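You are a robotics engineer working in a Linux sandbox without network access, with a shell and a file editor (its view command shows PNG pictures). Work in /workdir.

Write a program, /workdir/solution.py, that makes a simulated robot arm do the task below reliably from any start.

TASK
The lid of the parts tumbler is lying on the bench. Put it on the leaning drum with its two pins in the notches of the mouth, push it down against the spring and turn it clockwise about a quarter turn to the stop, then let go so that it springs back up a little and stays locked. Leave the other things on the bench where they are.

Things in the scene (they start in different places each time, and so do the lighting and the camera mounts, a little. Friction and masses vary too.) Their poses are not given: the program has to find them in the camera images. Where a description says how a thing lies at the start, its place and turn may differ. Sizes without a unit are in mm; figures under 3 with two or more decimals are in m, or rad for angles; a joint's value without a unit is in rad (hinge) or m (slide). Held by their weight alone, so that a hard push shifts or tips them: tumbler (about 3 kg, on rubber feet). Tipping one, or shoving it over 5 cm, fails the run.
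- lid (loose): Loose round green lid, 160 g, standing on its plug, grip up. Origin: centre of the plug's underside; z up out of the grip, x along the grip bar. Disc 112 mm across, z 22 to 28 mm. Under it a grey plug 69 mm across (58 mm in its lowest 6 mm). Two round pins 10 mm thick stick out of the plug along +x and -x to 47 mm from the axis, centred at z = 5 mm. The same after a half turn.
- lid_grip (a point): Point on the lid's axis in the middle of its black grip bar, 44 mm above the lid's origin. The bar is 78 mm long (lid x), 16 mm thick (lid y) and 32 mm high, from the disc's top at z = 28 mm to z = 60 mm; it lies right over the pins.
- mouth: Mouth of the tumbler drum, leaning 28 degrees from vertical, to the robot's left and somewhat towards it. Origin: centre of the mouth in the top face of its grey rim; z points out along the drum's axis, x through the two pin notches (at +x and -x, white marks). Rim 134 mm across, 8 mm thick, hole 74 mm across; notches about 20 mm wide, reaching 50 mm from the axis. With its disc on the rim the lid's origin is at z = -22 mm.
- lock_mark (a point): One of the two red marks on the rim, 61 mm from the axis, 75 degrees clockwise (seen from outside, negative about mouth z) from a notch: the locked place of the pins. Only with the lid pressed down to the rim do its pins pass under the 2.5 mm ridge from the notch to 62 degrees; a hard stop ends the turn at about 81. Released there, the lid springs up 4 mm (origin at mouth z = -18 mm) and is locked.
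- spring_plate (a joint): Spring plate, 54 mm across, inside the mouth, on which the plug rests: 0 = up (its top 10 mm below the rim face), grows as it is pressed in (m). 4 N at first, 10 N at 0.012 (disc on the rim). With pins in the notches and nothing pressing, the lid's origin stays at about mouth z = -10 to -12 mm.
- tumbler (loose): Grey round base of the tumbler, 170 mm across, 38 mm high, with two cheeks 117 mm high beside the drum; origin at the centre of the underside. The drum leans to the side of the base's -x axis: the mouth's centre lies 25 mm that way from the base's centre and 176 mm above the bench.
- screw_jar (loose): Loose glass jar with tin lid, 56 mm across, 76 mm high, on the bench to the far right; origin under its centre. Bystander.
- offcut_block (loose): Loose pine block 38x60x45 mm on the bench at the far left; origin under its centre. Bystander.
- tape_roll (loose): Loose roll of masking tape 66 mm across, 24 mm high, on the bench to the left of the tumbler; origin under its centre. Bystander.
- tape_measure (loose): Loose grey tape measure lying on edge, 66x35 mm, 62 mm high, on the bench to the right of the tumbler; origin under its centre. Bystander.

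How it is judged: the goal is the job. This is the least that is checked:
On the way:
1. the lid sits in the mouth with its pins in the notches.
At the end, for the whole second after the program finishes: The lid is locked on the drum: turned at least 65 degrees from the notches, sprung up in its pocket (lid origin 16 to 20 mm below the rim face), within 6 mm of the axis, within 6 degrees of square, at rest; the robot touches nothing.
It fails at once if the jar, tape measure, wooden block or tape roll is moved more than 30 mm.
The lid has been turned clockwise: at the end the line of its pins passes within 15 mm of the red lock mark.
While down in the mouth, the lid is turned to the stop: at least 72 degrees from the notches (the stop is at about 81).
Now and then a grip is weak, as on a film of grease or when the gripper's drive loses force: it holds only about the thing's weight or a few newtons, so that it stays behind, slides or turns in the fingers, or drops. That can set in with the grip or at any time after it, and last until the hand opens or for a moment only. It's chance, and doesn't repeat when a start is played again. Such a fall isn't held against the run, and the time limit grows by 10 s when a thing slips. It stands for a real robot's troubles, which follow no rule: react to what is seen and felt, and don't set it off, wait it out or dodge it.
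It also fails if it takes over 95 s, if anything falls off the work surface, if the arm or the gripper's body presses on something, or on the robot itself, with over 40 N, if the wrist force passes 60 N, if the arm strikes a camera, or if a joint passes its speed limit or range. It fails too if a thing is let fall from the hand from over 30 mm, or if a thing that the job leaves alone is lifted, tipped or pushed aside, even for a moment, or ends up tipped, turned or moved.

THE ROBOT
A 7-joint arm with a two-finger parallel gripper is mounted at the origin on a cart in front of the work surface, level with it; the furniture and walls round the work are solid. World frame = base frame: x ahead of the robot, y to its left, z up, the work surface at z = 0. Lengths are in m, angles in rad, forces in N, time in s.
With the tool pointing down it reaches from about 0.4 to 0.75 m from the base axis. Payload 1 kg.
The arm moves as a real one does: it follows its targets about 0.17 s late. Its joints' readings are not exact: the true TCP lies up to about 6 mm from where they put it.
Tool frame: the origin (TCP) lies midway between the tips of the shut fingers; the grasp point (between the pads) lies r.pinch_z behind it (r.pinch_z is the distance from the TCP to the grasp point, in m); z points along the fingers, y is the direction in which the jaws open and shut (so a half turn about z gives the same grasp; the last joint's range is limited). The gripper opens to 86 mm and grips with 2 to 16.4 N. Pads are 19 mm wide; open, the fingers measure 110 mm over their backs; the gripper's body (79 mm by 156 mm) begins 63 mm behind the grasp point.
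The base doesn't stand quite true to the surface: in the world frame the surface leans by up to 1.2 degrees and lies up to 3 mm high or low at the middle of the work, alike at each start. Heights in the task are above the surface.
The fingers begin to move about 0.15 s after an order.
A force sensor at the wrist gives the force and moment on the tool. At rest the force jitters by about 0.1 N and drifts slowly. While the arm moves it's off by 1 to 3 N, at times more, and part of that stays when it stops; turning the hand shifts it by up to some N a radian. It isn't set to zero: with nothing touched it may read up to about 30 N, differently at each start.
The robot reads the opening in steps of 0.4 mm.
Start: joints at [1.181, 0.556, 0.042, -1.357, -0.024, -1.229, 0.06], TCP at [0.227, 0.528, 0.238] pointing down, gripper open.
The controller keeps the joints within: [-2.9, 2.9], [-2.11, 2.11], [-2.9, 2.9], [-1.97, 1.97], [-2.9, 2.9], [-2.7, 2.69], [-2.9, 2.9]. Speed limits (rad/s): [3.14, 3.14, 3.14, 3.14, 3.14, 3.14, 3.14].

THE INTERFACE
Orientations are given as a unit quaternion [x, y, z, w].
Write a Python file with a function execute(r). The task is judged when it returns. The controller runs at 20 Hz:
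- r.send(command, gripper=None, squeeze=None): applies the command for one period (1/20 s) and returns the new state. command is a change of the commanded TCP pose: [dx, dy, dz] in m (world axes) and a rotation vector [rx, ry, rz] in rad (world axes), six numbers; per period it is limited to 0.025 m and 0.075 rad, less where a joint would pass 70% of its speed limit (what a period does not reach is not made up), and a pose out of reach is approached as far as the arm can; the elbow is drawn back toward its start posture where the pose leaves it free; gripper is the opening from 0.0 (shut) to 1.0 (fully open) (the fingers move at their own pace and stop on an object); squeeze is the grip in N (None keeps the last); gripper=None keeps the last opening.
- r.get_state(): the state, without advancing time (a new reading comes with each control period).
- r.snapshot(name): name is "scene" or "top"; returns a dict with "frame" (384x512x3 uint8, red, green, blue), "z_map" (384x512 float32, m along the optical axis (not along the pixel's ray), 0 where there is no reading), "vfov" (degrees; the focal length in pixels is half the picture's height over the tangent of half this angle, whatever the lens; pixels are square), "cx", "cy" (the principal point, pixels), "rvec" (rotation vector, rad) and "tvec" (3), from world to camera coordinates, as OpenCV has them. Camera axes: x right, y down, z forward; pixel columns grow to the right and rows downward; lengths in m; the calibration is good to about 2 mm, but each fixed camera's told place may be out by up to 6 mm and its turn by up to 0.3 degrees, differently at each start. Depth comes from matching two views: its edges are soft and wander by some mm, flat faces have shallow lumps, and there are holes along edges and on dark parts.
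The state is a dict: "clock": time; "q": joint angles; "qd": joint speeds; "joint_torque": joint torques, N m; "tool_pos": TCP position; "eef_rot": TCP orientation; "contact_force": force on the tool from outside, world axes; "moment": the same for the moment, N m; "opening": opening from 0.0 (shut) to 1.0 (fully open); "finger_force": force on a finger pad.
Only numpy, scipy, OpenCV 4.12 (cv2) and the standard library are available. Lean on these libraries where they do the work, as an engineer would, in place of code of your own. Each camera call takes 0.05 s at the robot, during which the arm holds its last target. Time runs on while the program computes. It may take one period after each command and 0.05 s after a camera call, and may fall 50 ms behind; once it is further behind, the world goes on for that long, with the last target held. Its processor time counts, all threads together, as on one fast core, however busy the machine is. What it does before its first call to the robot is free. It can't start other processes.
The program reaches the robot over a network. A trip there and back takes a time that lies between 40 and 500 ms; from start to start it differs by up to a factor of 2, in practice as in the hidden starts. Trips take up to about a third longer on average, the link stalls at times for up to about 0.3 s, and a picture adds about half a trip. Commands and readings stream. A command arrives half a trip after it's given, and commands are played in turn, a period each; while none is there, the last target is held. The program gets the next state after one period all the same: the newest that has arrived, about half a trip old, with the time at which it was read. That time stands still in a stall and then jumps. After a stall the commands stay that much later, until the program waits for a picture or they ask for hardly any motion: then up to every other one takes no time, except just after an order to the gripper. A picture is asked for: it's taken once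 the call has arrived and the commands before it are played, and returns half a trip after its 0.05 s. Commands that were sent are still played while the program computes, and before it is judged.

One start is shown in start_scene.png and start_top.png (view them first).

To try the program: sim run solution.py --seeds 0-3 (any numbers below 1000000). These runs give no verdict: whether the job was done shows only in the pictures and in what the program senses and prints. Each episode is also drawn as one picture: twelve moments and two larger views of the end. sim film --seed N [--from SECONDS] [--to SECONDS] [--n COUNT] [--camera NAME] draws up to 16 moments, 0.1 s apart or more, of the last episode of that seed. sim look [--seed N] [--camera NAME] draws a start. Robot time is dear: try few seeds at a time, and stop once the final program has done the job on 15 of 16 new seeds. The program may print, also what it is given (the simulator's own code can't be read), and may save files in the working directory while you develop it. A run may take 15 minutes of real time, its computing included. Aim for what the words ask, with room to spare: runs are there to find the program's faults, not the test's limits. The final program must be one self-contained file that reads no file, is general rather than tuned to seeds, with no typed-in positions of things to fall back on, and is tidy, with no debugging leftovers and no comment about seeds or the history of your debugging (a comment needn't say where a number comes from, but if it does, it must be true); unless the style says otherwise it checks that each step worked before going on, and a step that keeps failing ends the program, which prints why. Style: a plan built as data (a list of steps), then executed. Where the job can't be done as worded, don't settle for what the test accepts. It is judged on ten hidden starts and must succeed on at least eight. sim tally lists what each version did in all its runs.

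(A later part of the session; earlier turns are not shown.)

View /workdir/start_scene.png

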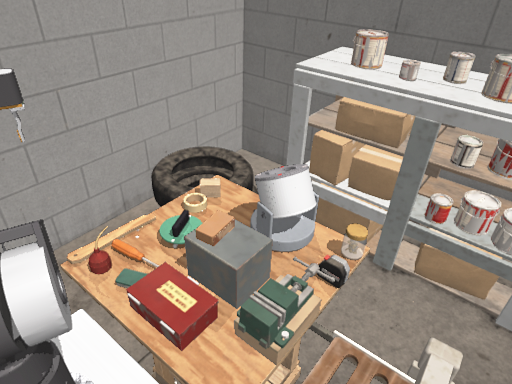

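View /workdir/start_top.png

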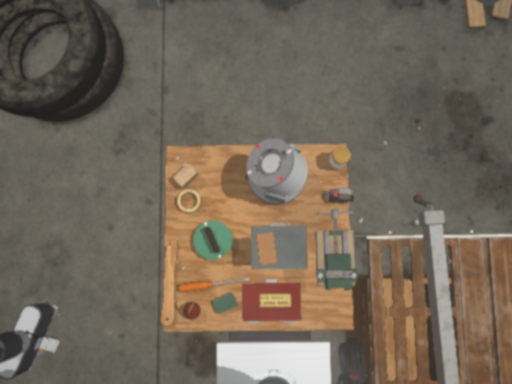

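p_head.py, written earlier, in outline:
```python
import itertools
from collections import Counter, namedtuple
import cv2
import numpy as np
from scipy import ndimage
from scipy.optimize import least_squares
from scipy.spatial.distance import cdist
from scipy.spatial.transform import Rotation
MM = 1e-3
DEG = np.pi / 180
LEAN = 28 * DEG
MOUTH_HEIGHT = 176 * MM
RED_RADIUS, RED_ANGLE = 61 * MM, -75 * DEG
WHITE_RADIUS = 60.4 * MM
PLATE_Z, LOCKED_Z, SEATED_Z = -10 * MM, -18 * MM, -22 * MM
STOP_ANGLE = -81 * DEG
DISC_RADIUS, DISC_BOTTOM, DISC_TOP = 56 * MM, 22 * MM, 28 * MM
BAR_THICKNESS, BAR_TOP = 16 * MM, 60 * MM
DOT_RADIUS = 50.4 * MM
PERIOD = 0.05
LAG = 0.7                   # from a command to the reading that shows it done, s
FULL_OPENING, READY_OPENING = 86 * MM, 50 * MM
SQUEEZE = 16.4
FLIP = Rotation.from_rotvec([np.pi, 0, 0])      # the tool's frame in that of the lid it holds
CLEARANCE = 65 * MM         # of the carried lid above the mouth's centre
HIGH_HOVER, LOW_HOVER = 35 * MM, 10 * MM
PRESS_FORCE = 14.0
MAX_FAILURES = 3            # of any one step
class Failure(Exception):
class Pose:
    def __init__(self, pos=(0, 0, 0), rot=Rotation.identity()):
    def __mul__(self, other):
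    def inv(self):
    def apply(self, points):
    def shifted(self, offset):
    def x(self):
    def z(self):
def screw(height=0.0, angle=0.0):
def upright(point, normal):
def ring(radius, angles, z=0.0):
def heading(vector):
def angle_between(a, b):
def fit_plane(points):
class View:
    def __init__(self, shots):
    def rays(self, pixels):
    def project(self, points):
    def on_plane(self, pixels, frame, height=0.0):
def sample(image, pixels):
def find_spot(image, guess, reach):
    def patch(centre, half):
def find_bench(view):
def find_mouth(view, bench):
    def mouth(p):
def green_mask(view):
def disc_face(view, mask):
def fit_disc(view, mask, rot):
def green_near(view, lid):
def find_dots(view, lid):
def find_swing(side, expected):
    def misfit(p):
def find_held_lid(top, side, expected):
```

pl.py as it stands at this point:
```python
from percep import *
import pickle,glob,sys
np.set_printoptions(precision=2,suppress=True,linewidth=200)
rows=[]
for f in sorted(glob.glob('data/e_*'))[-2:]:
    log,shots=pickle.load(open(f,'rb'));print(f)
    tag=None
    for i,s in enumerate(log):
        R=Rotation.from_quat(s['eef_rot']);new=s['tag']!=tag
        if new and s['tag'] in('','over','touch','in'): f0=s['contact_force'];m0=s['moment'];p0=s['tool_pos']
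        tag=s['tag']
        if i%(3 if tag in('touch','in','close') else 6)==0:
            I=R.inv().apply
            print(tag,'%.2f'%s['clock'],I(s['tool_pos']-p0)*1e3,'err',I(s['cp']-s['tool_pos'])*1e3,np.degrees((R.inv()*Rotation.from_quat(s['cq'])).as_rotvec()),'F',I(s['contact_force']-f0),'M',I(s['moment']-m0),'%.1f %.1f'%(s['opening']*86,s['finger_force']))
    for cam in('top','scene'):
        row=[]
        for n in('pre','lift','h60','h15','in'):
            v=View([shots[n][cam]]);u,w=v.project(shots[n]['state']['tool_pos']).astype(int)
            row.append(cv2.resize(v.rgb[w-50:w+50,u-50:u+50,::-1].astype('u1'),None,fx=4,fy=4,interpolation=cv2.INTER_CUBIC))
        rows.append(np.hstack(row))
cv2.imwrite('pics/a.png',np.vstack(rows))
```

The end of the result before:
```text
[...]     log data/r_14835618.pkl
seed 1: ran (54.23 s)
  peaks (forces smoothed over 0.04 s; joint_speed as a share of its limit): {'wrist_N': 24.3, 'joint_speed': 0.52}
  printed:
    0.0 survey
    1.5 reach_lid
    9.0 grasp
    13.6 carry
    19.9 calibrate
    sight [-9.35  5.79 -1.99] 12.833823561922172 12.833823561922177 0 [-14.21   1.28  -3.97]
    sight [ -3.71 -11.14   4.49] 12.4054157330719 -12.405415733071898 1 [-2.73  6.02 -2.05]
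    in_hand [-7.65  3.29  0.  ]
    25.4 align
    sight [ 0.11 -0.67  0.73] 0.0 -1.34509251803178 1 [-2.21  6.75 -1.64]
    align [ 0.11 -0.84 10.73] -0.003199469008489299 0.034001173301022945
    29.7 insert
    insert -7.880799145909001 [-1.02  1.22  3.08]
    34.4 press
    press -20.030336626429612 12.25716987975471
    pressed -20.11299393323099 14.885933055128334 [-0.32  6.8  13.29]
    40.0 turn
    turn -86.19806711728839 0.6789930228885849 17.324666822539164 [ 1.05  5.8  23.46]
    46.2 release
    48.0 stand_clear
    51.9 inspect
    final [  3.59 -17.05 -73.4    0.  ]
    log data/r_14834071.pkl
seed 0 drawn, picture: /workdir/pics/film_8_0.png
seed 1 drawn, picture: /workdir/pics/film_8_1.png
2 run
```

View /workdir/pics/film_8_1.png

```bash
cd /workdir; cat > lg.py <<'E'
from p_head import *
import pickle,sys
np.set_printoptions(precision=2,suppress=True,linewidth=200)
log,shots=pickle.load(open(sys.argv[1],'rb'));tags=sys.argv[2].split(',');k=int(sys.argv[3])
f0=None
for i,s in enumerate(log):
    if s['tag'] not in tags: continue
    T=Pose(s['tool_pos'],Rotation.from_quat(s['eef_rot']))
    if f0 is None: f0=s['contact_force'];m0=s['moment'];T0=T;c=np.zeros(6)
    c=c+s['cmd'];I=T0.rot.inv().apply;D=T0.inv()*T
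    if i%k==0: print(s['tag'][:5],'%.2f'%s['clock'],'c',I(c[:3])*1e3,'%.1f'%(I(c[3:])[2]/DEG),'p',D.pos*1e3,'%.1f'%(D.rot.as_rotvec()[2]/DEG),'F',I(s['contact_force']-f0),'M',I(s['moment']-m0),'%.1f %.1f'%(s['opening']*86,s['finger_force']))
E
cat > sh.py <<'E'
from p_head import *
import pickle,sys
ims=[]
for f in sys.argv[2:]:
  log,shots=pickle.load(open(f,'rb'))
  for n,tag,i,x in shots:
    if tag not in sys.argv[1].split(','): continue
    v=View([x]);p=log[min(i,len(log)-1)]['tool_pos']
    if tag in('inspect','survey'): p=np.array([.58,.08,.15])
    u,w=v.project(p).astype(int);h=45 if tag not in('inspect','survey') else 70
    a=cv2.getRectSubPix(x['frame'][...,::-1].copy(),(2*h,2*h),(float(u),float(w)));a=cv2.resize(a,(360,360),interpolation=cv2.INTER_CUBIC)
    cv2.putText(a,tag,(3,14),0,.5,(0,255,255));ims.append(a)
while len(ims)%5: ims.append(ims[0]*0)
cv2.imwrite('pics/a.png',np.vstack([np.hstack(ims[i:i+5]) for i in range(0,len(ims),5)]))
E
python3 sh.py calibrate,align,inspect data/r_14834071.pkl data/r_14835618.pkl; python3 lg.py data/r_14834071.pkl insert,press,turn,release 4 | sed 's/  */ /g';  python3 lg.py data/r_14835618.pkl insert,press,turn,release 5 | sed 's/  */ /g'
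```

View /workdir/pics/a.png

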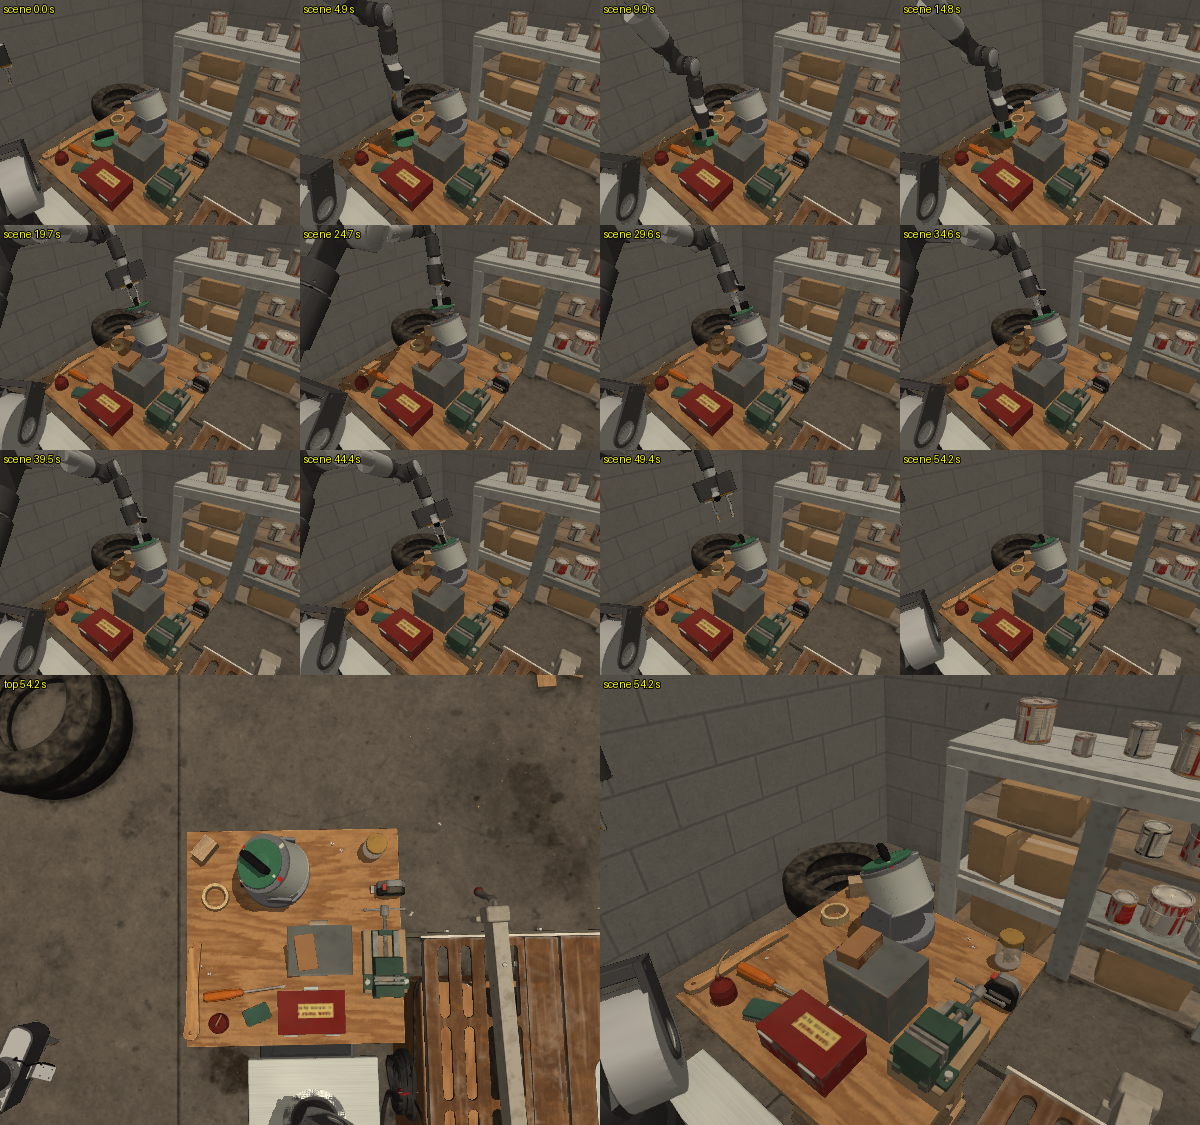

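```text
inser 29.84 c [0. 0. 0.] 0.0 p [-0.03 -0.01 0. ] 0.0 F [-0.08 -0.18 0.07] M [-0. -0. 0.] 15.9 22.8
inser 30.03 c [ 0. -0. 0.49] 0.0 p [-0.04 -0.02 -0. ] 0.0 F [ 0.1 -0.05 0.05] M [-0.01 -0. 0.01] 15.9 22.8
inser 30.24 c [ 0. -0. 1.48] 0.0 p [-0.08 -0.07 -0.12] 0.0 F [0.23 0.1 0.01] M [-0.01 0. 0. ] 15.9 22.8
inser 30.45 c [ 0. -0. 2.47] 0.0 p [-0.1 0.1 0.12] 0.0 F [ 0.05 0.24 -0.07] M [-0. 0. 0.01] 15.9 22.8
inser 30.64 c [ 0. -0. 3.46] 0.0 p [-0.27 0.48 0.66] 0.0 F [ 0.17 -0.17 -0.23] M [0. 0. 0.01] 15.9 22.8
inser 30.85 c [ 0. -0. 4.45] 0.0 p [-0.58 0.94 1. ] 0.1 F [ 0.19 -0.29 -0.15] M [0. 0.01 0. ] 15.9 22.8
inser 31.03 c [ 0. -0. 5.44] 0.0 p [-0.64 0.87 1.81] 0.1 F [ 0.17 -0.34 0.01] M [ 0.01 -0.01 -0.01] 15.9 22.8
inser 31.24 c [ 0. -0. 6.43] 0.0 p [-0.19 0.3 3.62] 0.0 F [ 0.18 -0.47 -0.27] M [ 0. -0.01 -0.01] 15.9 22.8
inser 31.43 c [ 0. -0. 7.42] 0.0 p [-0.11 0.1 4.72] 0.0 F [-0.08 -0.62 -0.35] M [-0. -0. 0.] 15.9 22.8
inser 31.64 c [ 0. -0. 8.41] 0.0 p [-0.06 0.03 5.86] 0.0 F [ 0.11 -0.46 -0.16] M [ 0. -0. -0.] 15.9 22.8
inser 31.83 c [ 0. -0. 9.4] 0.0 p [-0.03 0.02 6.8 ] 0.0 F [ 0.35 -0.58 -0.34] M [ 0. 0. -0.] 15.9 22.8
inser 32.04 c [ 0. -0. 10.39] 0.0 p [-0.04 -0. 7.8 ] 0.0 F [ 0.12 -0.47 -0.26] M [-0. 0.01 0. ] 15.9 22.8
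inser 32.23 c [ 0. -0. 11.38] 0.0 p [-0.01 0.02 8.76] 0.0 F [ 0.14 -0.77 -0.23] M [-0. -0. -0.01] 15.9 22.8
inser 32.43 c [ 0. -0. 12.37] 0.0 p [-0.05 -0.02 9.74] 0.0 F [ 0.52 -0.49 -0.28] M [-0.01 0. 0. ] 15.9 22.8
inser 32.60 c [ 0. -0. 13.36] 0.0 p [-0.03 -0. 10.55] 0.0 F [ 0.19 -0.6 -0.06] M [-0. 0.01 -0.01] 15.9 22.8
inser 32.84 c [ 0. -0. 14.35] 0.0 p [-0.02 0.01 11.78] 0.0 F [ 0.27 -0.69 -0.34] M [ 0.01 0. -0.01] 15.9 22.8
inser 33.04 c [ 0. -0. 15.34] 0.0 p [-0.03 -0. 12.76] 0.0 F [ 0.26 -0.74 -0.25] M [-0. -0. -0.01] 15.9 22.8
inser 33.24 c [ 0. -0. 16.33] 0.0 p [-0.05 -0.02 13.74] 0.0 F [ 0.03 -0.83 -0.45] M [-0. 0.01 -0.01] 15.9 22.8
inser 33.45 c [ 0. -0. 17.32] 0.0 p [-0.04 -0.01 14.77] 0.0 F [ 0. -0.42 -0.31] M [-0. -0. -0.01] 15.9 22.8
inser 33.65 c [ 0. -0. 18.31] 0.0 p [-0.01 -0.01 15.77] -0.0 F [ 0.26 -0.63 -0.34] M [-0.01 -0. -0.01] 15.9 22.8
inser 33.83 c [ 0. -0. 19.3] 0.0 p [-0. 0.01 16.64] -0.0 F [ 0.17 -0.43 -0.1 ] M [-0. 0. -0.] 15.9 22.8
inser 34.04 c [ 0. -0. 20.29] 0.0 p [ 0.03 0.01 17.67] -0.0 F [ 0.07 -0.62 0.14] M [ 0. -0.01 -0.01] 15.9 22.8
inser 34.24 c [ 0. -0. 21.28] 0.0 p [ 0.05 0.05 18.49] -0.0 F [ 0.18 -0.82 -1.09] M [0.02 0. 0.01] 15.9 22.8
inser 34.44 c [ 0. -0. 22.27] 0.0 p [ 0.05 0.16 18.6 ] -0.0 F [ 0.39 -1.26 -3.24] M [ 0.12 -0. 0. ] 15.9 23.1
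press 34.65 c [ 0. -0. 22.76] 0.0 p [ 0.02 0.26 19.63] -0.0 F [ 0.09 -1.47 -4.55] M [ 0.15 -0.05 0.01] 15.9 23.2
press 34.84 c [ 0. -0. 23.26] 0.0 p [ 0.01 0.25 20.76] -0.0 F [-0.2 -1.56 -4.65] M [ 0.15 -0.14 0.01] 15.9 23.3
press 35.04 c [ 0. -0. 23.75] 0.0 p [ 0.05 0.27 21.62] -0.0 F [-0.46 -1.4 -5.16] M [ 0.17 -0.21 0.03] 15.9 23.4
press 35.24 c [ 0. -0. 24.25] 0.0 p [ 0.05 0.26 22.27] -0.0 F [-0.63 -1.6 -5.71] M [ 0.16 -0.28 0.02] 15.9 23.4
press 35.42 c [ 0. -0. 24.74] 0.0 p [ 0.06 0.26 22.75] -0.0 F [-0.83 -1.51 -6.06] M [ 0.17 -0.35 0.03] 15.9 23.4
press 35.65 c [ 0. -0. 25.24] 0.0 p [ 0.36 0.48 23.24] -0.1 F [-1.12 -1.56 -6.23] M [ 0.14 -0.38 0.02] 15.9 23.5
press 35.83 c [ 0. -0. 25.74] 0.0 p [ 0.32 0.46 24.03] -0.1 F [-0.61 -1.19 -6.78] M [ 0.09 -0.36 0.01] 15.9 23.6
press 36.05 c [ 0. -0. 26.23] 0.0 p [ 0.26 0.42 24.69] -0.1 F [-0.54 -0.93 -7.03] M [ 0.01 -0.3 -0. ] 15.9 23.6
press 36.24 c [ 0. -0. 26.73] 0.0 p [ 0.28 0.43 25.16] -0.1 F [-0.31 -0.75 -7.3 ] M [-0.03 -0.28 -0.01] 15.9 23.6
press 36.45 c [ 0. -0. 27.22] 0.0 p [ 0.23 0.4 25.69] -0.1 F [-0.3 -0.65 -7.57] M [-0.09 -0.25 -0.01] 15.9 23.6
press 36.65 c [ 0. -0. 27.72] 0.0 p [ 0.24 0.4 26.2 ] -0.1 F [-0.12 -0.13 -7.64] M [-0.14 -0.24 -0. ] 15.9 23.7
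press 36.84 c [ 0. -0. 28.21] 0.0 p [ 0.21 0.39 26.67] -0.0 F [-0.1 -0.03 -7.71] M [-0.18 -0.22 -0.01] 15.9 23.7
press 37.04 c [ 0. -0. 28.71] 0.0 p [ 0.2 0.37 27.17] -0.0 F [-0.21 0.04 -8.04] M [-0.22 -0.21 -0.02] 15.9 23.7
press 37.24 c [ 0. -0. 29.2] 0.0 p [ 0.18 0.35 27.67] -0.0 F [-0.12 0.37 -8.34] M [-0.26 -0.18 -0.02] 15.9 23.7
press 37.44 c [ 0. -0. 29.7] 0.0 p [ 0.19 0.35 28.17] -0.0 F [ 0.14 0.63 -8.55] M [-0.28 -0.17 -0.02] 15.9 23.8
press 37.64 c [ 0. -0. 30.2] 0.0 p [ 0.19 0.35 28.54] -0.0 F [-0. 0.75 -8.7 ] M [-0.27 -0.16 -0.02] 15.9 23.8
press 37.84 c [ 0. -0. 30.69] 0.0 p [ 0.16 0.34 28.97] -0.0 F [ 0. 0.52 -8.95] M [-0.25 -0.16 -0.03] 15.9 23.8
press 38.04 c [ 0. -0. 31.19] 0.0 p [ 0.15 0.35 29.33] -0.0 F [ 0.34 0.36 -9.12] M [-0.24 -0.16 -0.02] 15.9 23.8
press 38.24 c [ 0. -0. 31.68] 0.0 p [ 0.15 0.34 29.74] -0.0 F [ 0.12 0.65 -9.21] M [-0.24 -0.15 -0.02] 15.9 23.8
press 38.44 c [ 0. -0. 32.18] 0.0 p [ 0.15 0.36 30.14] -0.0 F [ 0.19 0.55 -9.54] M [-0.23 -0.16 -0.02] 15.9 23.8
press 38.62 c [ 0. -0. 32.67] 0.0 p [ 0.15 0.34 30.49] -0.0 F [ 0.13 0.58 -9.64] M [-0.2 -0.15 -0.02] 15.9 23.8
press 38.83 c [ 0. -0. 33.17] 0.0 p [ 0.13 0.36 30.68] -0.0 F [ 0.14 0.27 -10.64] M [-0.17 -0.14 -0.02] 15.9 23.9
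press 39.05 c [ 0. -0. 33.67] 0.0 p [ 0.11 0.33 30.75] -0.0 F [ 0.34 -0.03 -11.41] M [-0.11 -0.13 -0.02] 15.9 24.0
press 39.23 c [ 0. -0. 34.04] 0.0 p [ 0.13 0.36 30.79] -0.0 F [ 0.55 -0.26 -12.42] M [-0.06 -0.13 -0.02] 15.9 24.1
press 39.43 c [ 0. -0. 34.04] 0.0 p [ 0.11 0.35 30.82] -0.0 F [ 0.54 -0.46 -13.54] M [-0.01 -0.11 -0.02] 15.9 24.2
press 39.65 c [ 0. -0. 34.04] 0.0 p [ 0.09 0.36 30.84] -0.0 F [ 0.61 -0.76 -14.46] M [ 0.07 -0.08 -0.01] 15.9 24.2
press 39.84 c [ 0. -0. 34.04] 0.0 p [ 0.08 0.35 30.83] -0.0 F [ 0.79 -0.83 -14.84] M [ 0.09 -0.08 -0.02] 15.9 24.2
turn 40.05 c [ 0. -0.01 34.04] 1.0 p [ 0.07 0.36 30.84] -0.0 F [ 0.8 -0.99 -14.87] M [ 0.1 -0.06 -0.02] 15.9 24.2
turn 40.23 c [ 0. -0.02 34.04] 5.0 p [ 0.09 0.35 30.84] -0.0 F [ 0.84 -0.92 -14.69] M [ 0.09 -0.07 -0.01] 15.9 24.2
turn 40.42 c [ 0. -0.04 34.04] 9.0 p [ 0.1 0.36 30.83] 0.1 F [ 0.75 -0.72 -15.13] M [ 0.08 -0.08 -0.12] 15.9 24.3
turn 40.63 c [ 0.01 -0.05 34.04] 13.0 p [-0.53 0.48 30.92] 3.0 F [ 1.45 0.48 -19.48] M [-0.08 0.02 -0.16] 15.9 24.7
turn 40.84 c [ 0.01 -0.06 34.04] 17.0 p [-0.97 0.28 30.9 ] 7.0 F [ 1.24 0.95 -20.64] M [-0.15 -0.03 -0.16] 15.9 24.8
turn 41.04 c [ 0.01 -0.08 34.04] 21.0 p [-1.28 0.15 30.91] 11.0 F [ 0.82 0.88 -20.99] M [-0.14 -0.05 -0.16] 15.9 24.8
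turn 41.25 c [ 0.02 -0.09 34.04] 25.0 p [-1.57 0.07 30.88] 15.0 F [ 0.63 0.6 -20.73] M [-0.14 -0.06 -0.16] 15.9 24.8
turn 41.42 c [ 0.03 -0.1 34.04] 29.0 p [-1.72 0.04 30.86] 18.3 F [ 0.4 -0.18 -20.96] M [-0.13 -0.07 -0.15] 15.9 24.8
turn 41.62 c [ 0.03 -0.12 34.04] 33.0 p [-1.9 -0.02 30.87] 22.3 F [ 0.69 0.27 -20.18] M [-0.14 -0.08 -0.15] 15.9 24.8
turn 41.83 c [ 0.04 -0.13 34.04] 37.0 p [-2.09 -0.08 30.84] 26.7 F [ 0.03 0.09 -20.39] M [-0.13 -0.09 -0.13] 15.9 24.8
turn 42.05 c [ 0.05 -0.14 34.04] 41.0 p [-2.22 -0.08 30.85] 31.0 F [ -0.01 0.2 -20.69] M [-0.15 -0.1 -0.12] 15.9 24.8
turn 42.24 c [ 0.06 -0.15 34.04] 45.0 p [-2.3 -0.09 30.85] 34.9 F [ -0.13 -0.34 -20.63] M [-0.14 -0.11 -0.12] 15.9 24.8
turn 42.42 c [ 0.07 -0.16 34.04] 49.0 p [-2.4 -0.13 30.84] 38.4 F [ 0.19 -0.25 -20.41] M [-0.14 -0.12 -0.11] 15.9 24.8
turn 42.62 c [ 0.08 -0.17 34.04] 53.0 p [-2.48 -0.13 30.83] 42.4 F [ 0.05 -0.25 -20.57] M [-0.15 -0.12 -0.1 ] 15.9 24.8
turn 42.83 c [ 0.1 -0.18 34.04] 57.0 p [-2.57 -0.15 30.82] 46.7 F [ -0.21 -0.26 -20.15] M [-0.15 -0.13 -0.08] 15.9 24.8
turn 43.04 c [ 0.11 -0.19 34.04] 61.0 p [-2.7 -0.12 30.83] 50.9 F [ -0.74 -0.3 -20.44] M [-0.16 -0.14 -0.1 ] 15.9 24.8
turn 43.24 c [ 0.12 -0.19 34.04] 65.0 p [-2.95 0.08 30.81] 54.9 F [ -0.39 -0.12 -20.02] M [-0.19 -0.16 -0.11] 15.9 24.7
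turn 43.42 c [ 0.13 -0.2 34.04] 69.0 p [-3.2 0.24 30.82] 58.6 F [ -1.09 0.17 -20.1 ] M [-0.23 -0.19 -0.1 ] 15.9 24.7
turn 43.64 c [ 0.15 -0.2 34.04] 73.0 p [-3.53 0.41 30.78] 62.9 F [ -1.62 0.67 -20.11] M [-0.27 -0.22 -0.1 ] 15.9 24.7
turn 43.84 c [ 0.15 -0.21 34.04] 74.6 p [-3.8 0.56 30.77] 66.9 F [ -1.39 1.27 -19.94] M [-0.31 -0.25 -0.1 ] 15.9 24.6
turn 44.03 c [ 0.16 -0.21 34.04] 76.2 p [-4.11 0.64 30.77] 70.7 F [ -1.75 1.03 -19.94] M [-0.34 -0.27 -0.1 ] 15.9 24.6
turn 44.25 c [ 0.17 -0.21 34.04] 77.8 p [-4.32 0.74 30.75] 73.6 F [ -1.9 1.11 -19.46] M [-0.35 -0.32 -0.1 ] 15.9 24.6
turn 44.44 c [ 0.17 -0.21 34.04] 79.4 p [-4.39 0.78 30.77] 75.3 F [ -2.5 1.35 -19.55] M [-0.37 -0.36 -0.1 ] 15.9 24.6
turn 44.62 c [ 0.18 -0.21 34.04] 81.0 p [-4.54 0.82 30.77] 76.8 F [ -2.18 1.31 -19.3 ] M [-0.35 -0.23 -0.1 ] 15.9 24.2
turn 44.82 c [ 0.18 -0.21 34.04] 82.6 p [-4.64 0.9 30.72] 78.2 F [ -3.38 0.11 -18.89] M [-0.18 -0.28 -0.2 ] 15.9 23.3
turn 45.03 c [ 0.19 -0.21 34.04] 84.2 p [-5.32 0.88 30.71] 79.8 F [ -3.94 -0.89 -19.83] M [ 0.02 -0.35 -0.32] 15.9 23.2
turn 45.23 c [ 0.19 -0.21 34.04] 85.8 p [-5.87 0.94 30.71] 81.1 F [ -4.36 -2.16 -21.12] M [ 0.19 -0.41 -0.53] 15.9 24.1
turn 45.45 c [ 0.2 -0.21 34.04] 87.0 p [-6.02 0.82 30.71] 82.7 F [ -4.47 -2.53 -23.26] M [ 0.39 -0.45 -0.61] 16.2 27.0
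turn 45.65 c [ 0.2 -0.21 34.04] 87.0 p [-6.06 0.69 30.72] 84.1 F [ -4.34 -2.97 -23.34] M [ 0.47 -0.47 -0.68] 16.6 27.8
turn 45.83 c [ 0.2 -0.21 34.04] 87.0 p [-6.14 0.52 30.71] 85.5 F [ -4.49 -3.25 -23.41] M [ 0.52 -0.5 -0.68] 17.0 28.3
turn 46.05 c [ 0.2 -0.21 34.04] 87.0 p [-6.12 0.43 30.71] 86.1 F [ -4.32 -3.41 -23.7 ] M [ 0.52 -0.52 -0.66] 17.3 28.7
turn 46.24 c [ 0.2 -0.21 34.04] 87.0 p [-6.12 0.43 30.72] 86.2 F [ -4.28 -3.44 -23.58] M [ 0.52 -0.53 -0.68] 17.3 28.9
relea 46.45 c [ 0.2 -0.21 34.04] 87.0 p [-6.13 0.42 30.73] 86.2 F [ -4.25 -3.68 -23.71] M [ 0.52 -0.52 -0.65] 17.3 28.3
relea 46.63 c [ 0.2 -0.21 34.04] 87.0 p [-6.12 0.43 30.74] 86.2 F [ -4.17 -3.55 -23.7 ] M [ 0.52 -0.53 -0.66] 17.3 28.3
relea 46.84 c [ 0.2 -0.21 33.88] 87.0 p [-10.37 0.29 30.51] 87.4 F [ -8.89 -1.63 -22.88] M [ 0.22 -1.29 0.01] 27.1 12.1
relea 47.02 c [ 0.22 -0.23 31.03] 87.0 p [-17.42 0.2 30.02] 87.9 F [-13.4 0.26 -22.79] M [-0.25 -2.01 0.08] 48.7 10.8
relea 47.24 c [ 0.25 -0.26 27.29] 87.0 p [-18.05 0.17 30.01] 88.0 F [-13.33 -0.04 -22.32] M [-0.17 -1.95 0.08] 49.8 10.6
relea 47.45 c [ 0.26 -0.28 25.28] 87.0 p [-17.8 0.24 29.99] 88.0 F [-13.37 -0.03 -20.06] M [-0.21 -2. 0.1 ] 49.8 9.3
relea 47.64 c [ 0.36 -0.38 11.19] 87.0 p [-16.74 -0.18 29.86] 88.1 F [-13.7 2.06 -16.66] M [-0.59 -2.09 0.17] 49.8 7.3
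relea 47.84 c [ 0.5 -0.53 -8.8 ] 87.0 p [-13.32 -1.17 30. ] 88.0 F [-11.23 2.43 -11.87] M [-0.57 -1.41 0.19] 49.8 4.2
relea 48.02 c [ 0.57 -0.6 -18.96] 87.0 p [-5.97 -4.29 29.4 ] 87.5 F [-5.28 -0.25 -6.93] M [-0.18 -0.93 0.1 ] 50.2 2.6
inser 33.85 c [0. 0. 0.] 0.0 p [0. 0. 0.] 0.0 F [0. 0. 0.] M [0. 0. 0.] 15.9 21.5
inser 34.11 c [-0. 0. 0.49] 0.0 p [-0.04 -0.01 -0.01] -0.0 F [ 0.18 -0.21 -0.01] M [-0.01 -0.01 -0.01] 15.9 21.5
inser 34.29 c [-0. 0. 1.72] 0.0 p [-0.06 -0.01 0. ] 0.0 F [-0.04 -0.03 0.11] M [-0.01 -0.01 0. ] 15.9 21.5
inser 34.60 c [-0. 0. 2.95] 0.0 p [-0.12 0.01 -0.44] 0.0 F [-0.19 -0.03 -0.08] M [-0.01 -0.01 0. ] 15.9 21.5
inser 34.82 c [-0. 0. 4.18] 0.0 p [-0.17 0.92 -0.3 ] 0.1 F [ 0.18 -0.12 -0.29] M [ 0. -0.01 -0. ] 15.9 21.5
inser 35.11 c [-0. 0. 5.41] 0.0 p [0.42 0.51 3.12] -0.0 F [ 0.3 0.45 -0.06] M [-0.01 -0. 0.01] 15.9 21.5
inser 35.34 c [-0. 0. 6.63] 0.0 p [0.67 0.48 5.38] -0.1 F [ 0.01 -0.07 -0.35] M [-0.01 -0. 0. ] 15.9 21.5
inser 35.59 c [-0. 0. 7.86] 0.0 p [0.91 0.43 7.11] -0.1 F [-0.08 0.12 0.35] M [-0.01 0.01 -0.01] 15.9 21.5
inser 35.84 c [-0. 0. 9.09] 0.0 p [0.09 0.07 6.37] -0.0 F [ 0.26 -0.17 0.05] M [ 0. -0. -0.] 15.9 21.5
inser 36.11 c [-0. 0. 10.32] 0.0 p [ 0.01 -0.01 7.39] 0.0 F [ 0.03 -0.19 -0.15] M [ 0. -0. -0.] 15.9 21.5
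inser 36.33 c [-0. 0. 11.55] 0.0 p [ 0.02 -0.02 8.41] 0.0 F [0.13 0.09 0. ] M [-0.01 0. 0. ] 15.9 21.5
inser 36.59 c [-0. 0. 12.78] 0.0 p [-0. -0.02 9.71] 0.0 F [ 0.33 -0.11 -0.24] M [0. 0. 0.] 15.9 21.5
inser 36.83 c [-0. 0. 14.] 0.0 p [ 0. -0. 10.83] 0.0 F [ 0.26 -0.05 -0.21] M [-0.01 0. -0.01] 15.9 21.5
inser 37.11 c [-0. 0. 15.23] 0.0 p [-0.02 -0.02 12.18] 0.0 F [0.01 0. 0.02] M [-0. -0. 0.] 15.9 21.5
inser 37.33 c [-0. 0. 16.46] 0.0 p [ 0.01 -0.02 13.26] 0.0 F [-0.1 0.17 -0.09] M [-0. 0. -0.] 15.9 21.5
inser 37.61 c [-0. 0. 17.69] 0.0 p [-0.01 -0.02 14.65] 0.0 F [-0.04 0.15 0.13] M [-0.01 -0.01 -0. ] 15.9 21.5
inser 37.86 c [-0.01 0. 18.92] 0.0 p [-0.02 -0.02 15.81] 0.0 F [-0.12 -0.2 -0.08] M [-0.01 -0. 0. ] 15.9 21.5
inser 38.08 c [-0.01 0. 20.15] 0.0 p [ 0.01 -0.01 16.91] 0.0 F [ 0.06 -0.17 -0.17] M [-0.01 -0. 0. ] 15.9 21.5
inser 38.36 c [-0.01 0. 21.38] 0.0 p [-0. -0.02 18.27] 0.0 F [-0.08 0.2 -0.11] M [-0.01 -0.01 0.01] 15.9 21.5
inser 38.58 c [-0.01 0. 22.6 ] 0.0 p [-0.02 -0.03 18.82] 0.0 F [ 0.15 -0.07 -1.66] M [ 0.01 -0.02 0. ] 15.9 21.6
press 38.85 c [-0.01 0. 23.59] 0.0 p [-0.03 -0.07 19.47] 0.0 F [ 0.07 -0.22 -3.85] M [ 0.06 -0.07 -0. ] 15.9 21.8
press 39.08 c [-0.01 0. 24.21] 0.0 p [-0.01 -0.07 21.04] 0.0 F [ 0.14 -0.53 -4.83] M [ 0.06 -0.1 -0. ] 15.9 21.9
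press 39.33 c [-0.01 0. 24.82] 0.0 p [ 0. -0.06 22.39] 0.0 F [-0.15 -0.68 -5.26] M [ 0.05 -0.18 0.01] 15.9 21.9
press 39.61 c [-0.01 0. 25.44] 0.0 p [ 0.02 -0.07 23.39] 0.0 F [-0.42 -0.56 -6.15] M [ 0.05 -0.24 -0. ] 15.9 22.0
press 39.83 c [-0.01 0. 26.06] 0.0 p [ 0.01 -0.06 24.04] 0.0 F [-0.71 -0.57 -6.4 ] M [ 0.06 -0.27 0.01] 15.9 22.0
press 40.09 c [-0.01 0. 26.68] 0.0 p [ 0.19 0.03 24.76] -0.0 F [-0.56 -0.54 -6.42] M [ 0.02 -0.27 0.01] 15.9 22.1
press 40.33 c [-0.01 0. 27.3 ] 0.0 p [ 0.2 0.03 25.37] -0.0 F [-0.69 -0.23 -6.75] M [ 0. -0.28 0.02] 15.9 22.1
press 40.58 c [-0.01 0. 27.91] 0.0 p [ 0.21 0.01 26. ] -0.0 F [-0.71 -0.35 -7.18] M [-0.01 -0.29 0.01] 15.9 22.1
press 40.84 c [-0.01 0. 28.53] 0.0 p [ 0.21 0. 26.5 ] -0.0 F [-0.62 -0.7 -7.54] M [ 0.01 -0.28 0.02] 15.9 22.1
press 41.11 c [-0.01 0. 29.15] 0.0 p [ 0.19 -0. 27.05] -0.0 F [-0.69 -0.59 -7.84] M [ 0.01 -0.28 0. ] 15.9 22.2
press 41.34 c [-0.01 0. 29.77] 0.0 p [ 0.19 0. 27.49] -0.0 F [-0.55 -0.45 -8. ] M [ 0.02 -0.27 0.01] 15.9 22.2
press 41.57 c [-0.01 0. 30.38] 0.0 p [ 0.18 -0. 27.94] -0.0 F [-0.68 -0.42 -8.33] M [ 0.04 -0.27 0.01] 15.9 22.2
press 41.86 c [-0.01 0. 31. ] 0.0 p [ 0.17 -0.01 28.51] -0.0 F [-0.7 -0.72 -8.4 ] M [ 0.05 -0.27 0.02] 15.9 22.2
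press 42.08 c [-0.01 0. 31.62] 0.0 p [ 0.19 -0.02 28.93] -0.0 F [-0.61 -0.3 -8.63] M [ 0.06 -0.27 -0. ] 15.9 22.2
press 42.33 c [-0.01 0. 32.24] 0.0 p [ 0.15 -0.02 29.42] -0.0 F [-0.82 -0.34 -8.91] M [ 0.06 -0.28 0.01] 15.9 22.2
press 42.58 c [-0.01 0. 32.86] 0.0 p [ 0.18 -0.03 29.93] -0.0 F [-0.87 -0.51 -9.12] M [ 0.07 -0.28 -0. ] 15.9 22.3
press 42.83 c [-0.01 0. 33.47] 0.0 p [ 0.18 -0.03 30.42] -0.0 F [-0.75 -0.28 -9.41] M [ 0.08 -0.28 0. ] 15.9 22.3
press 43.11 c [-0.01 0. 34.09] 0.0 p [ 0.16 -0.03 30.87] -0.0 F [-0.59 -0.67 -9.92] M [ 0.1 -0.28 -0. ] 15.9 22.3
press 43.36 c [-0.01 0. 34.71] 0.0 p [ 0.13 -0.06 30.93] -0.0 F [ -0.55 -0.61 -11.13] M [ 0.14 -0.29 0. ] 15.9 22.4
press 43.59 c [-0.01 0. 35.33] 0.0 p [ 0.13 -0.07 30.96] 0.0 F [ -0.39 -0.69 -12.09] M [ 0.21 -0.3 -0.02] 15.9 22.4
press 43.80 c [-0.01 0. 35.33] 0.0 p [ 0.13 -0.1 30.99] 0.0 F [ -0.42 -0.84 -13.33] M [ 0.27 -0.3 -0.01] 15.9 22.4
press 44.08 c [-0.01 0. 35.33] 0.0 p [ 0.1 -0.13 31.01] -0.0 F [ -0.43 -0.6 -14.63] M [ 0.34 -0.28 -0.02] 15.9 21.9
press 44.32 c [-0.01 0. 35.33] 0.0 p [ 0.08 -0.13 31.02] -0.0 F [ -0.39 -0.64 -15.15] M [ 0.38 -0.27 -0.02] 15.9 21.4
turn 44.61 c [-0. -0.03 35.33] 5.0 p [ 0.09 -0.14 31. ] -0.0 F [ -0.38 -0.66 -15.31] M [ 0.39 -0.27 -0.02] 15.9 21.4
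turn 44.83 c [ 0. -0.05 35.33] 10.0 p [ 0.08 -0.15 31.01] -0.0 F [ -0.3 -0.68 -15.25] M [ 0.38 -0.26 -0.02] 15.9 21.4
turn 45.08 c [ 0.01 -0.08 35.33] 15.0 p [-0.52 0.15 31. ] 2.2 F [ 0.25 0.38 -16.04] M [ 0.19 -0.15 -0.1 ] 15.9 22.1
turn 45.35 c [ 0.03 -0.11 35.33] 20.0 p [-1.83 -0.41 30.96] 7.3 F [ 0.01 1.88 -14.84] M [-0.04 -0.19 -0.09] 15.9 22.0
turn 45.56 c [ 0.04 -0.13 35.33] 25.0 p [-2.44 -1.08 30.84] 11.6 F [ -0.38 1.23 -11.02] M [-0.08 -0.18 -0.06] 15.9 21.7
turn 45.83 c [ 0.06 -0.15 35.33] 30.0 p [-2.9 -1.61 30.82] 17.1 F [ -0.1 1.29 -10.96] M [ 0.01 -0.2 -0.05] 15.9 21.7
turn 46.04 c [ 0.08 -0.17 35.33] 35.0 p [-2.93 -1.75 30.84] 21.1 F [ 0.03 1.48 -10.68] M [ 0.01 -0.22 -0.05] 15.9 21.7
turn 46.36 c [ 0.1 -0.19 35.33] 40.0 p [-2.9 -1.81 30.82] 27.4 F [ 0.14 0.83 -10.44] M [ 0.06 -0.23 -0.05] 15.9 21.7
turn 46.61 c [ 0.12 -0.21 35.33] 45.0 p [-2.89 -1.85 30.84] 32.4 F [ -0.18 1.63 -10.98] M [ 0.07 -0.23 -0.06] 15.9 21.7
turn 46.84 c [ 0.14 -0.23 35.33] 50.0 p [-2.87 -1.88 30.83] 37.1 F [ 0.28 1.24 -11.2 ] M [ 0.07 -0.24 -0.07] 15.9 21.7
turn 47.10 c [ 0.17 -0.24 35.33] 55.0 p [-2.84 -1.92 30.82] 42.3 F [ -0.02 0.94 -11.52] M [ 0.1 -0.22 -0.07] 15.9 21.7
turn 47.35 c [ 0.19 -0.25 35.33] 60.0 p [-2.81 -1.96 30.82] 47.2 F [ -0.05 1.41 -11.14] M [ 0.12 -0.24 -0.07] 15.9 21.7
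turn 47.60 c [ 0.22 -0.26 35.33] 65.0 p [-2.78 -1.99 30.83] 52.3 F [ -0.39 1.58 -10.91] M [ 0.13 -0.24 -0.09] 15.9 21.7
turn 47.84 c [ 0.25 -0.27 35.33] 70.0 p [-2.73 -2.04 30.83] 57.1 F [ -0.01 1.62 -11.29] M [ 0.16 -0.23 -0.11] 15.9 21.7
turn 48.07 c [ 0.27 -0.27 35.33] 73.8 p [-2.73 -2.08 30.83] 61.6 F [ -0.31 1.75 -10.99] M [ 0.16 -0.23 -0.12] 15.9 21.8
turn 48.33 c [ 0.28 -0.27 35.33] 75.8 p [-2.68 -2.11 30.82] 66.9 F [ -0.88 1.74 -11.55] M [ 0.19 -0.23 -0.13] 15.9 21.8
turn 48.61 c [ 0.29 -0.27 35.33] 77.8 p [-2.61 -2.15 30.82] 72.1 F [ -1.34 1.61 -11.19] M [ 0.21 -0.22 -0.14] 15.9 21.8
turn 48.86 c [ 0.3 -0.27 35.33] 79.8 p [-2.59 -2.15 30.83] 74.8 F [ -0.81 1.48 -11.31] M [ 0.22 -0.2 -0.15] 15.9 21.8
turn 49.10 c [ 0.31 -0.27 35.33] 81.8 p [-2.61 -2.15 30.83] 76.9 F [ -0.81 1.56 -11.1 ] M [ 0.25 -0.16 -0.18] 15.9 21.7
turn 49.35 c [ 0.33 -0.27 35.33] 83.8 p [-1.59 -2.14 30.81] 78.7 F [ -0.58 0.61 -11.28] M [ 0.38 -0.19 -0.23] 15.9 21.8
turn 49.61 c [ 0.34 -0.27 35.33] 85.8 p [-0.75 -2.13 30.78] 80.4 F [ -1.08 0.14 -11.18] M [ 0.46 -0.25 -0.5 ] 15.9 22.4
turn 49.83 c [ 0.34 -0.27 35.33] 87.0 p [-0.59 -2.05 30.77] 81.7 F [ -2.49 -0.37 -10.55] M [ 0.46 -0.45 -0.78] 16.2 22.5
turn 50.11 c [ 0.34 -0.27 35.33] 87.0 p [-0.58 -2.04 30.83] 83.8 F [ -2.64 -0.67 -11.47] M [ 0.61 -0.51 -0.86] 16.6 23.7
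turn 50.32 c [ 0.34 -0.27 35.33] 87.0 p [-0.62 -2.22 30.86] 85.5 F [ -3.03 -1.62 -12.68] M [ 0.76 -0.55 -0.85] 17.0 24.5
turn 50.57 c [ 0.34 -0.27 35.33] 87.0 p [-0.64 -2.21 30.91] 86.1 F [ -3.44 -2.68 -15.45] M [ 0.94 -0.54 -0.84] 17.3 25.6
relea 50.73 c [ 0.34 -0.27 35.33] 87.0 p [-0.62 -2.21 30.9 ] 86.1 F [ -3.46 -2.73 -14.76] M [ 0.92 -0.55 -0.86] 17.3 25.6
relea 51.10 c [ 0.34 -0.27 35.33] 87.0 p [-0.62 -2.22 30.9 ] 86.1 F [ -3.37 -2.52 -14.66] M [ 0.91 -0.55 -0.86] 17.3 25.6
relea 51.36 c [ 0.34 -0.27 34.08] 87.0 p [-1.16 -1.91 30.89] 87.1 F [ -4.2 -1.6 -13.38] M [ 0.7 -0.7 -0.26] 19.1 8.5
relea 51.60 c [ 0.35 -0.27 29.4 ] 87.0 p [-12.78 -0.1 30.39] 88.0 F [-10.96 -0.54 -14.81] M [ 0.55 -1.8 -0.25] 48.7 7.1
relea 51.86 c [ 0.35 -0.27 26.57] 87.0 p [-13.19 -0.14 30.34] 88.0 F [-11.91 -0.2 -14.63] M [ 0.47 -1.96 -0.25] 49.8 7.0
relea 52.11 c [ 0.35 -0.27 7.42] 87.0 p [-12.75 -0.31 30.24] 88.1 F [-10.74 2.01 -11.17] M [-0. -1.85 -0.15] 49.8 4.9
relea 52.36 c [ 0.36 -0.28 -14.81] 87.0 p [-6.55 -1.56 27.08] 87.5 F [-5.14 1.5 -6.34] M [ 0.06 -0.92 -0.16] 49.8 2.5
```

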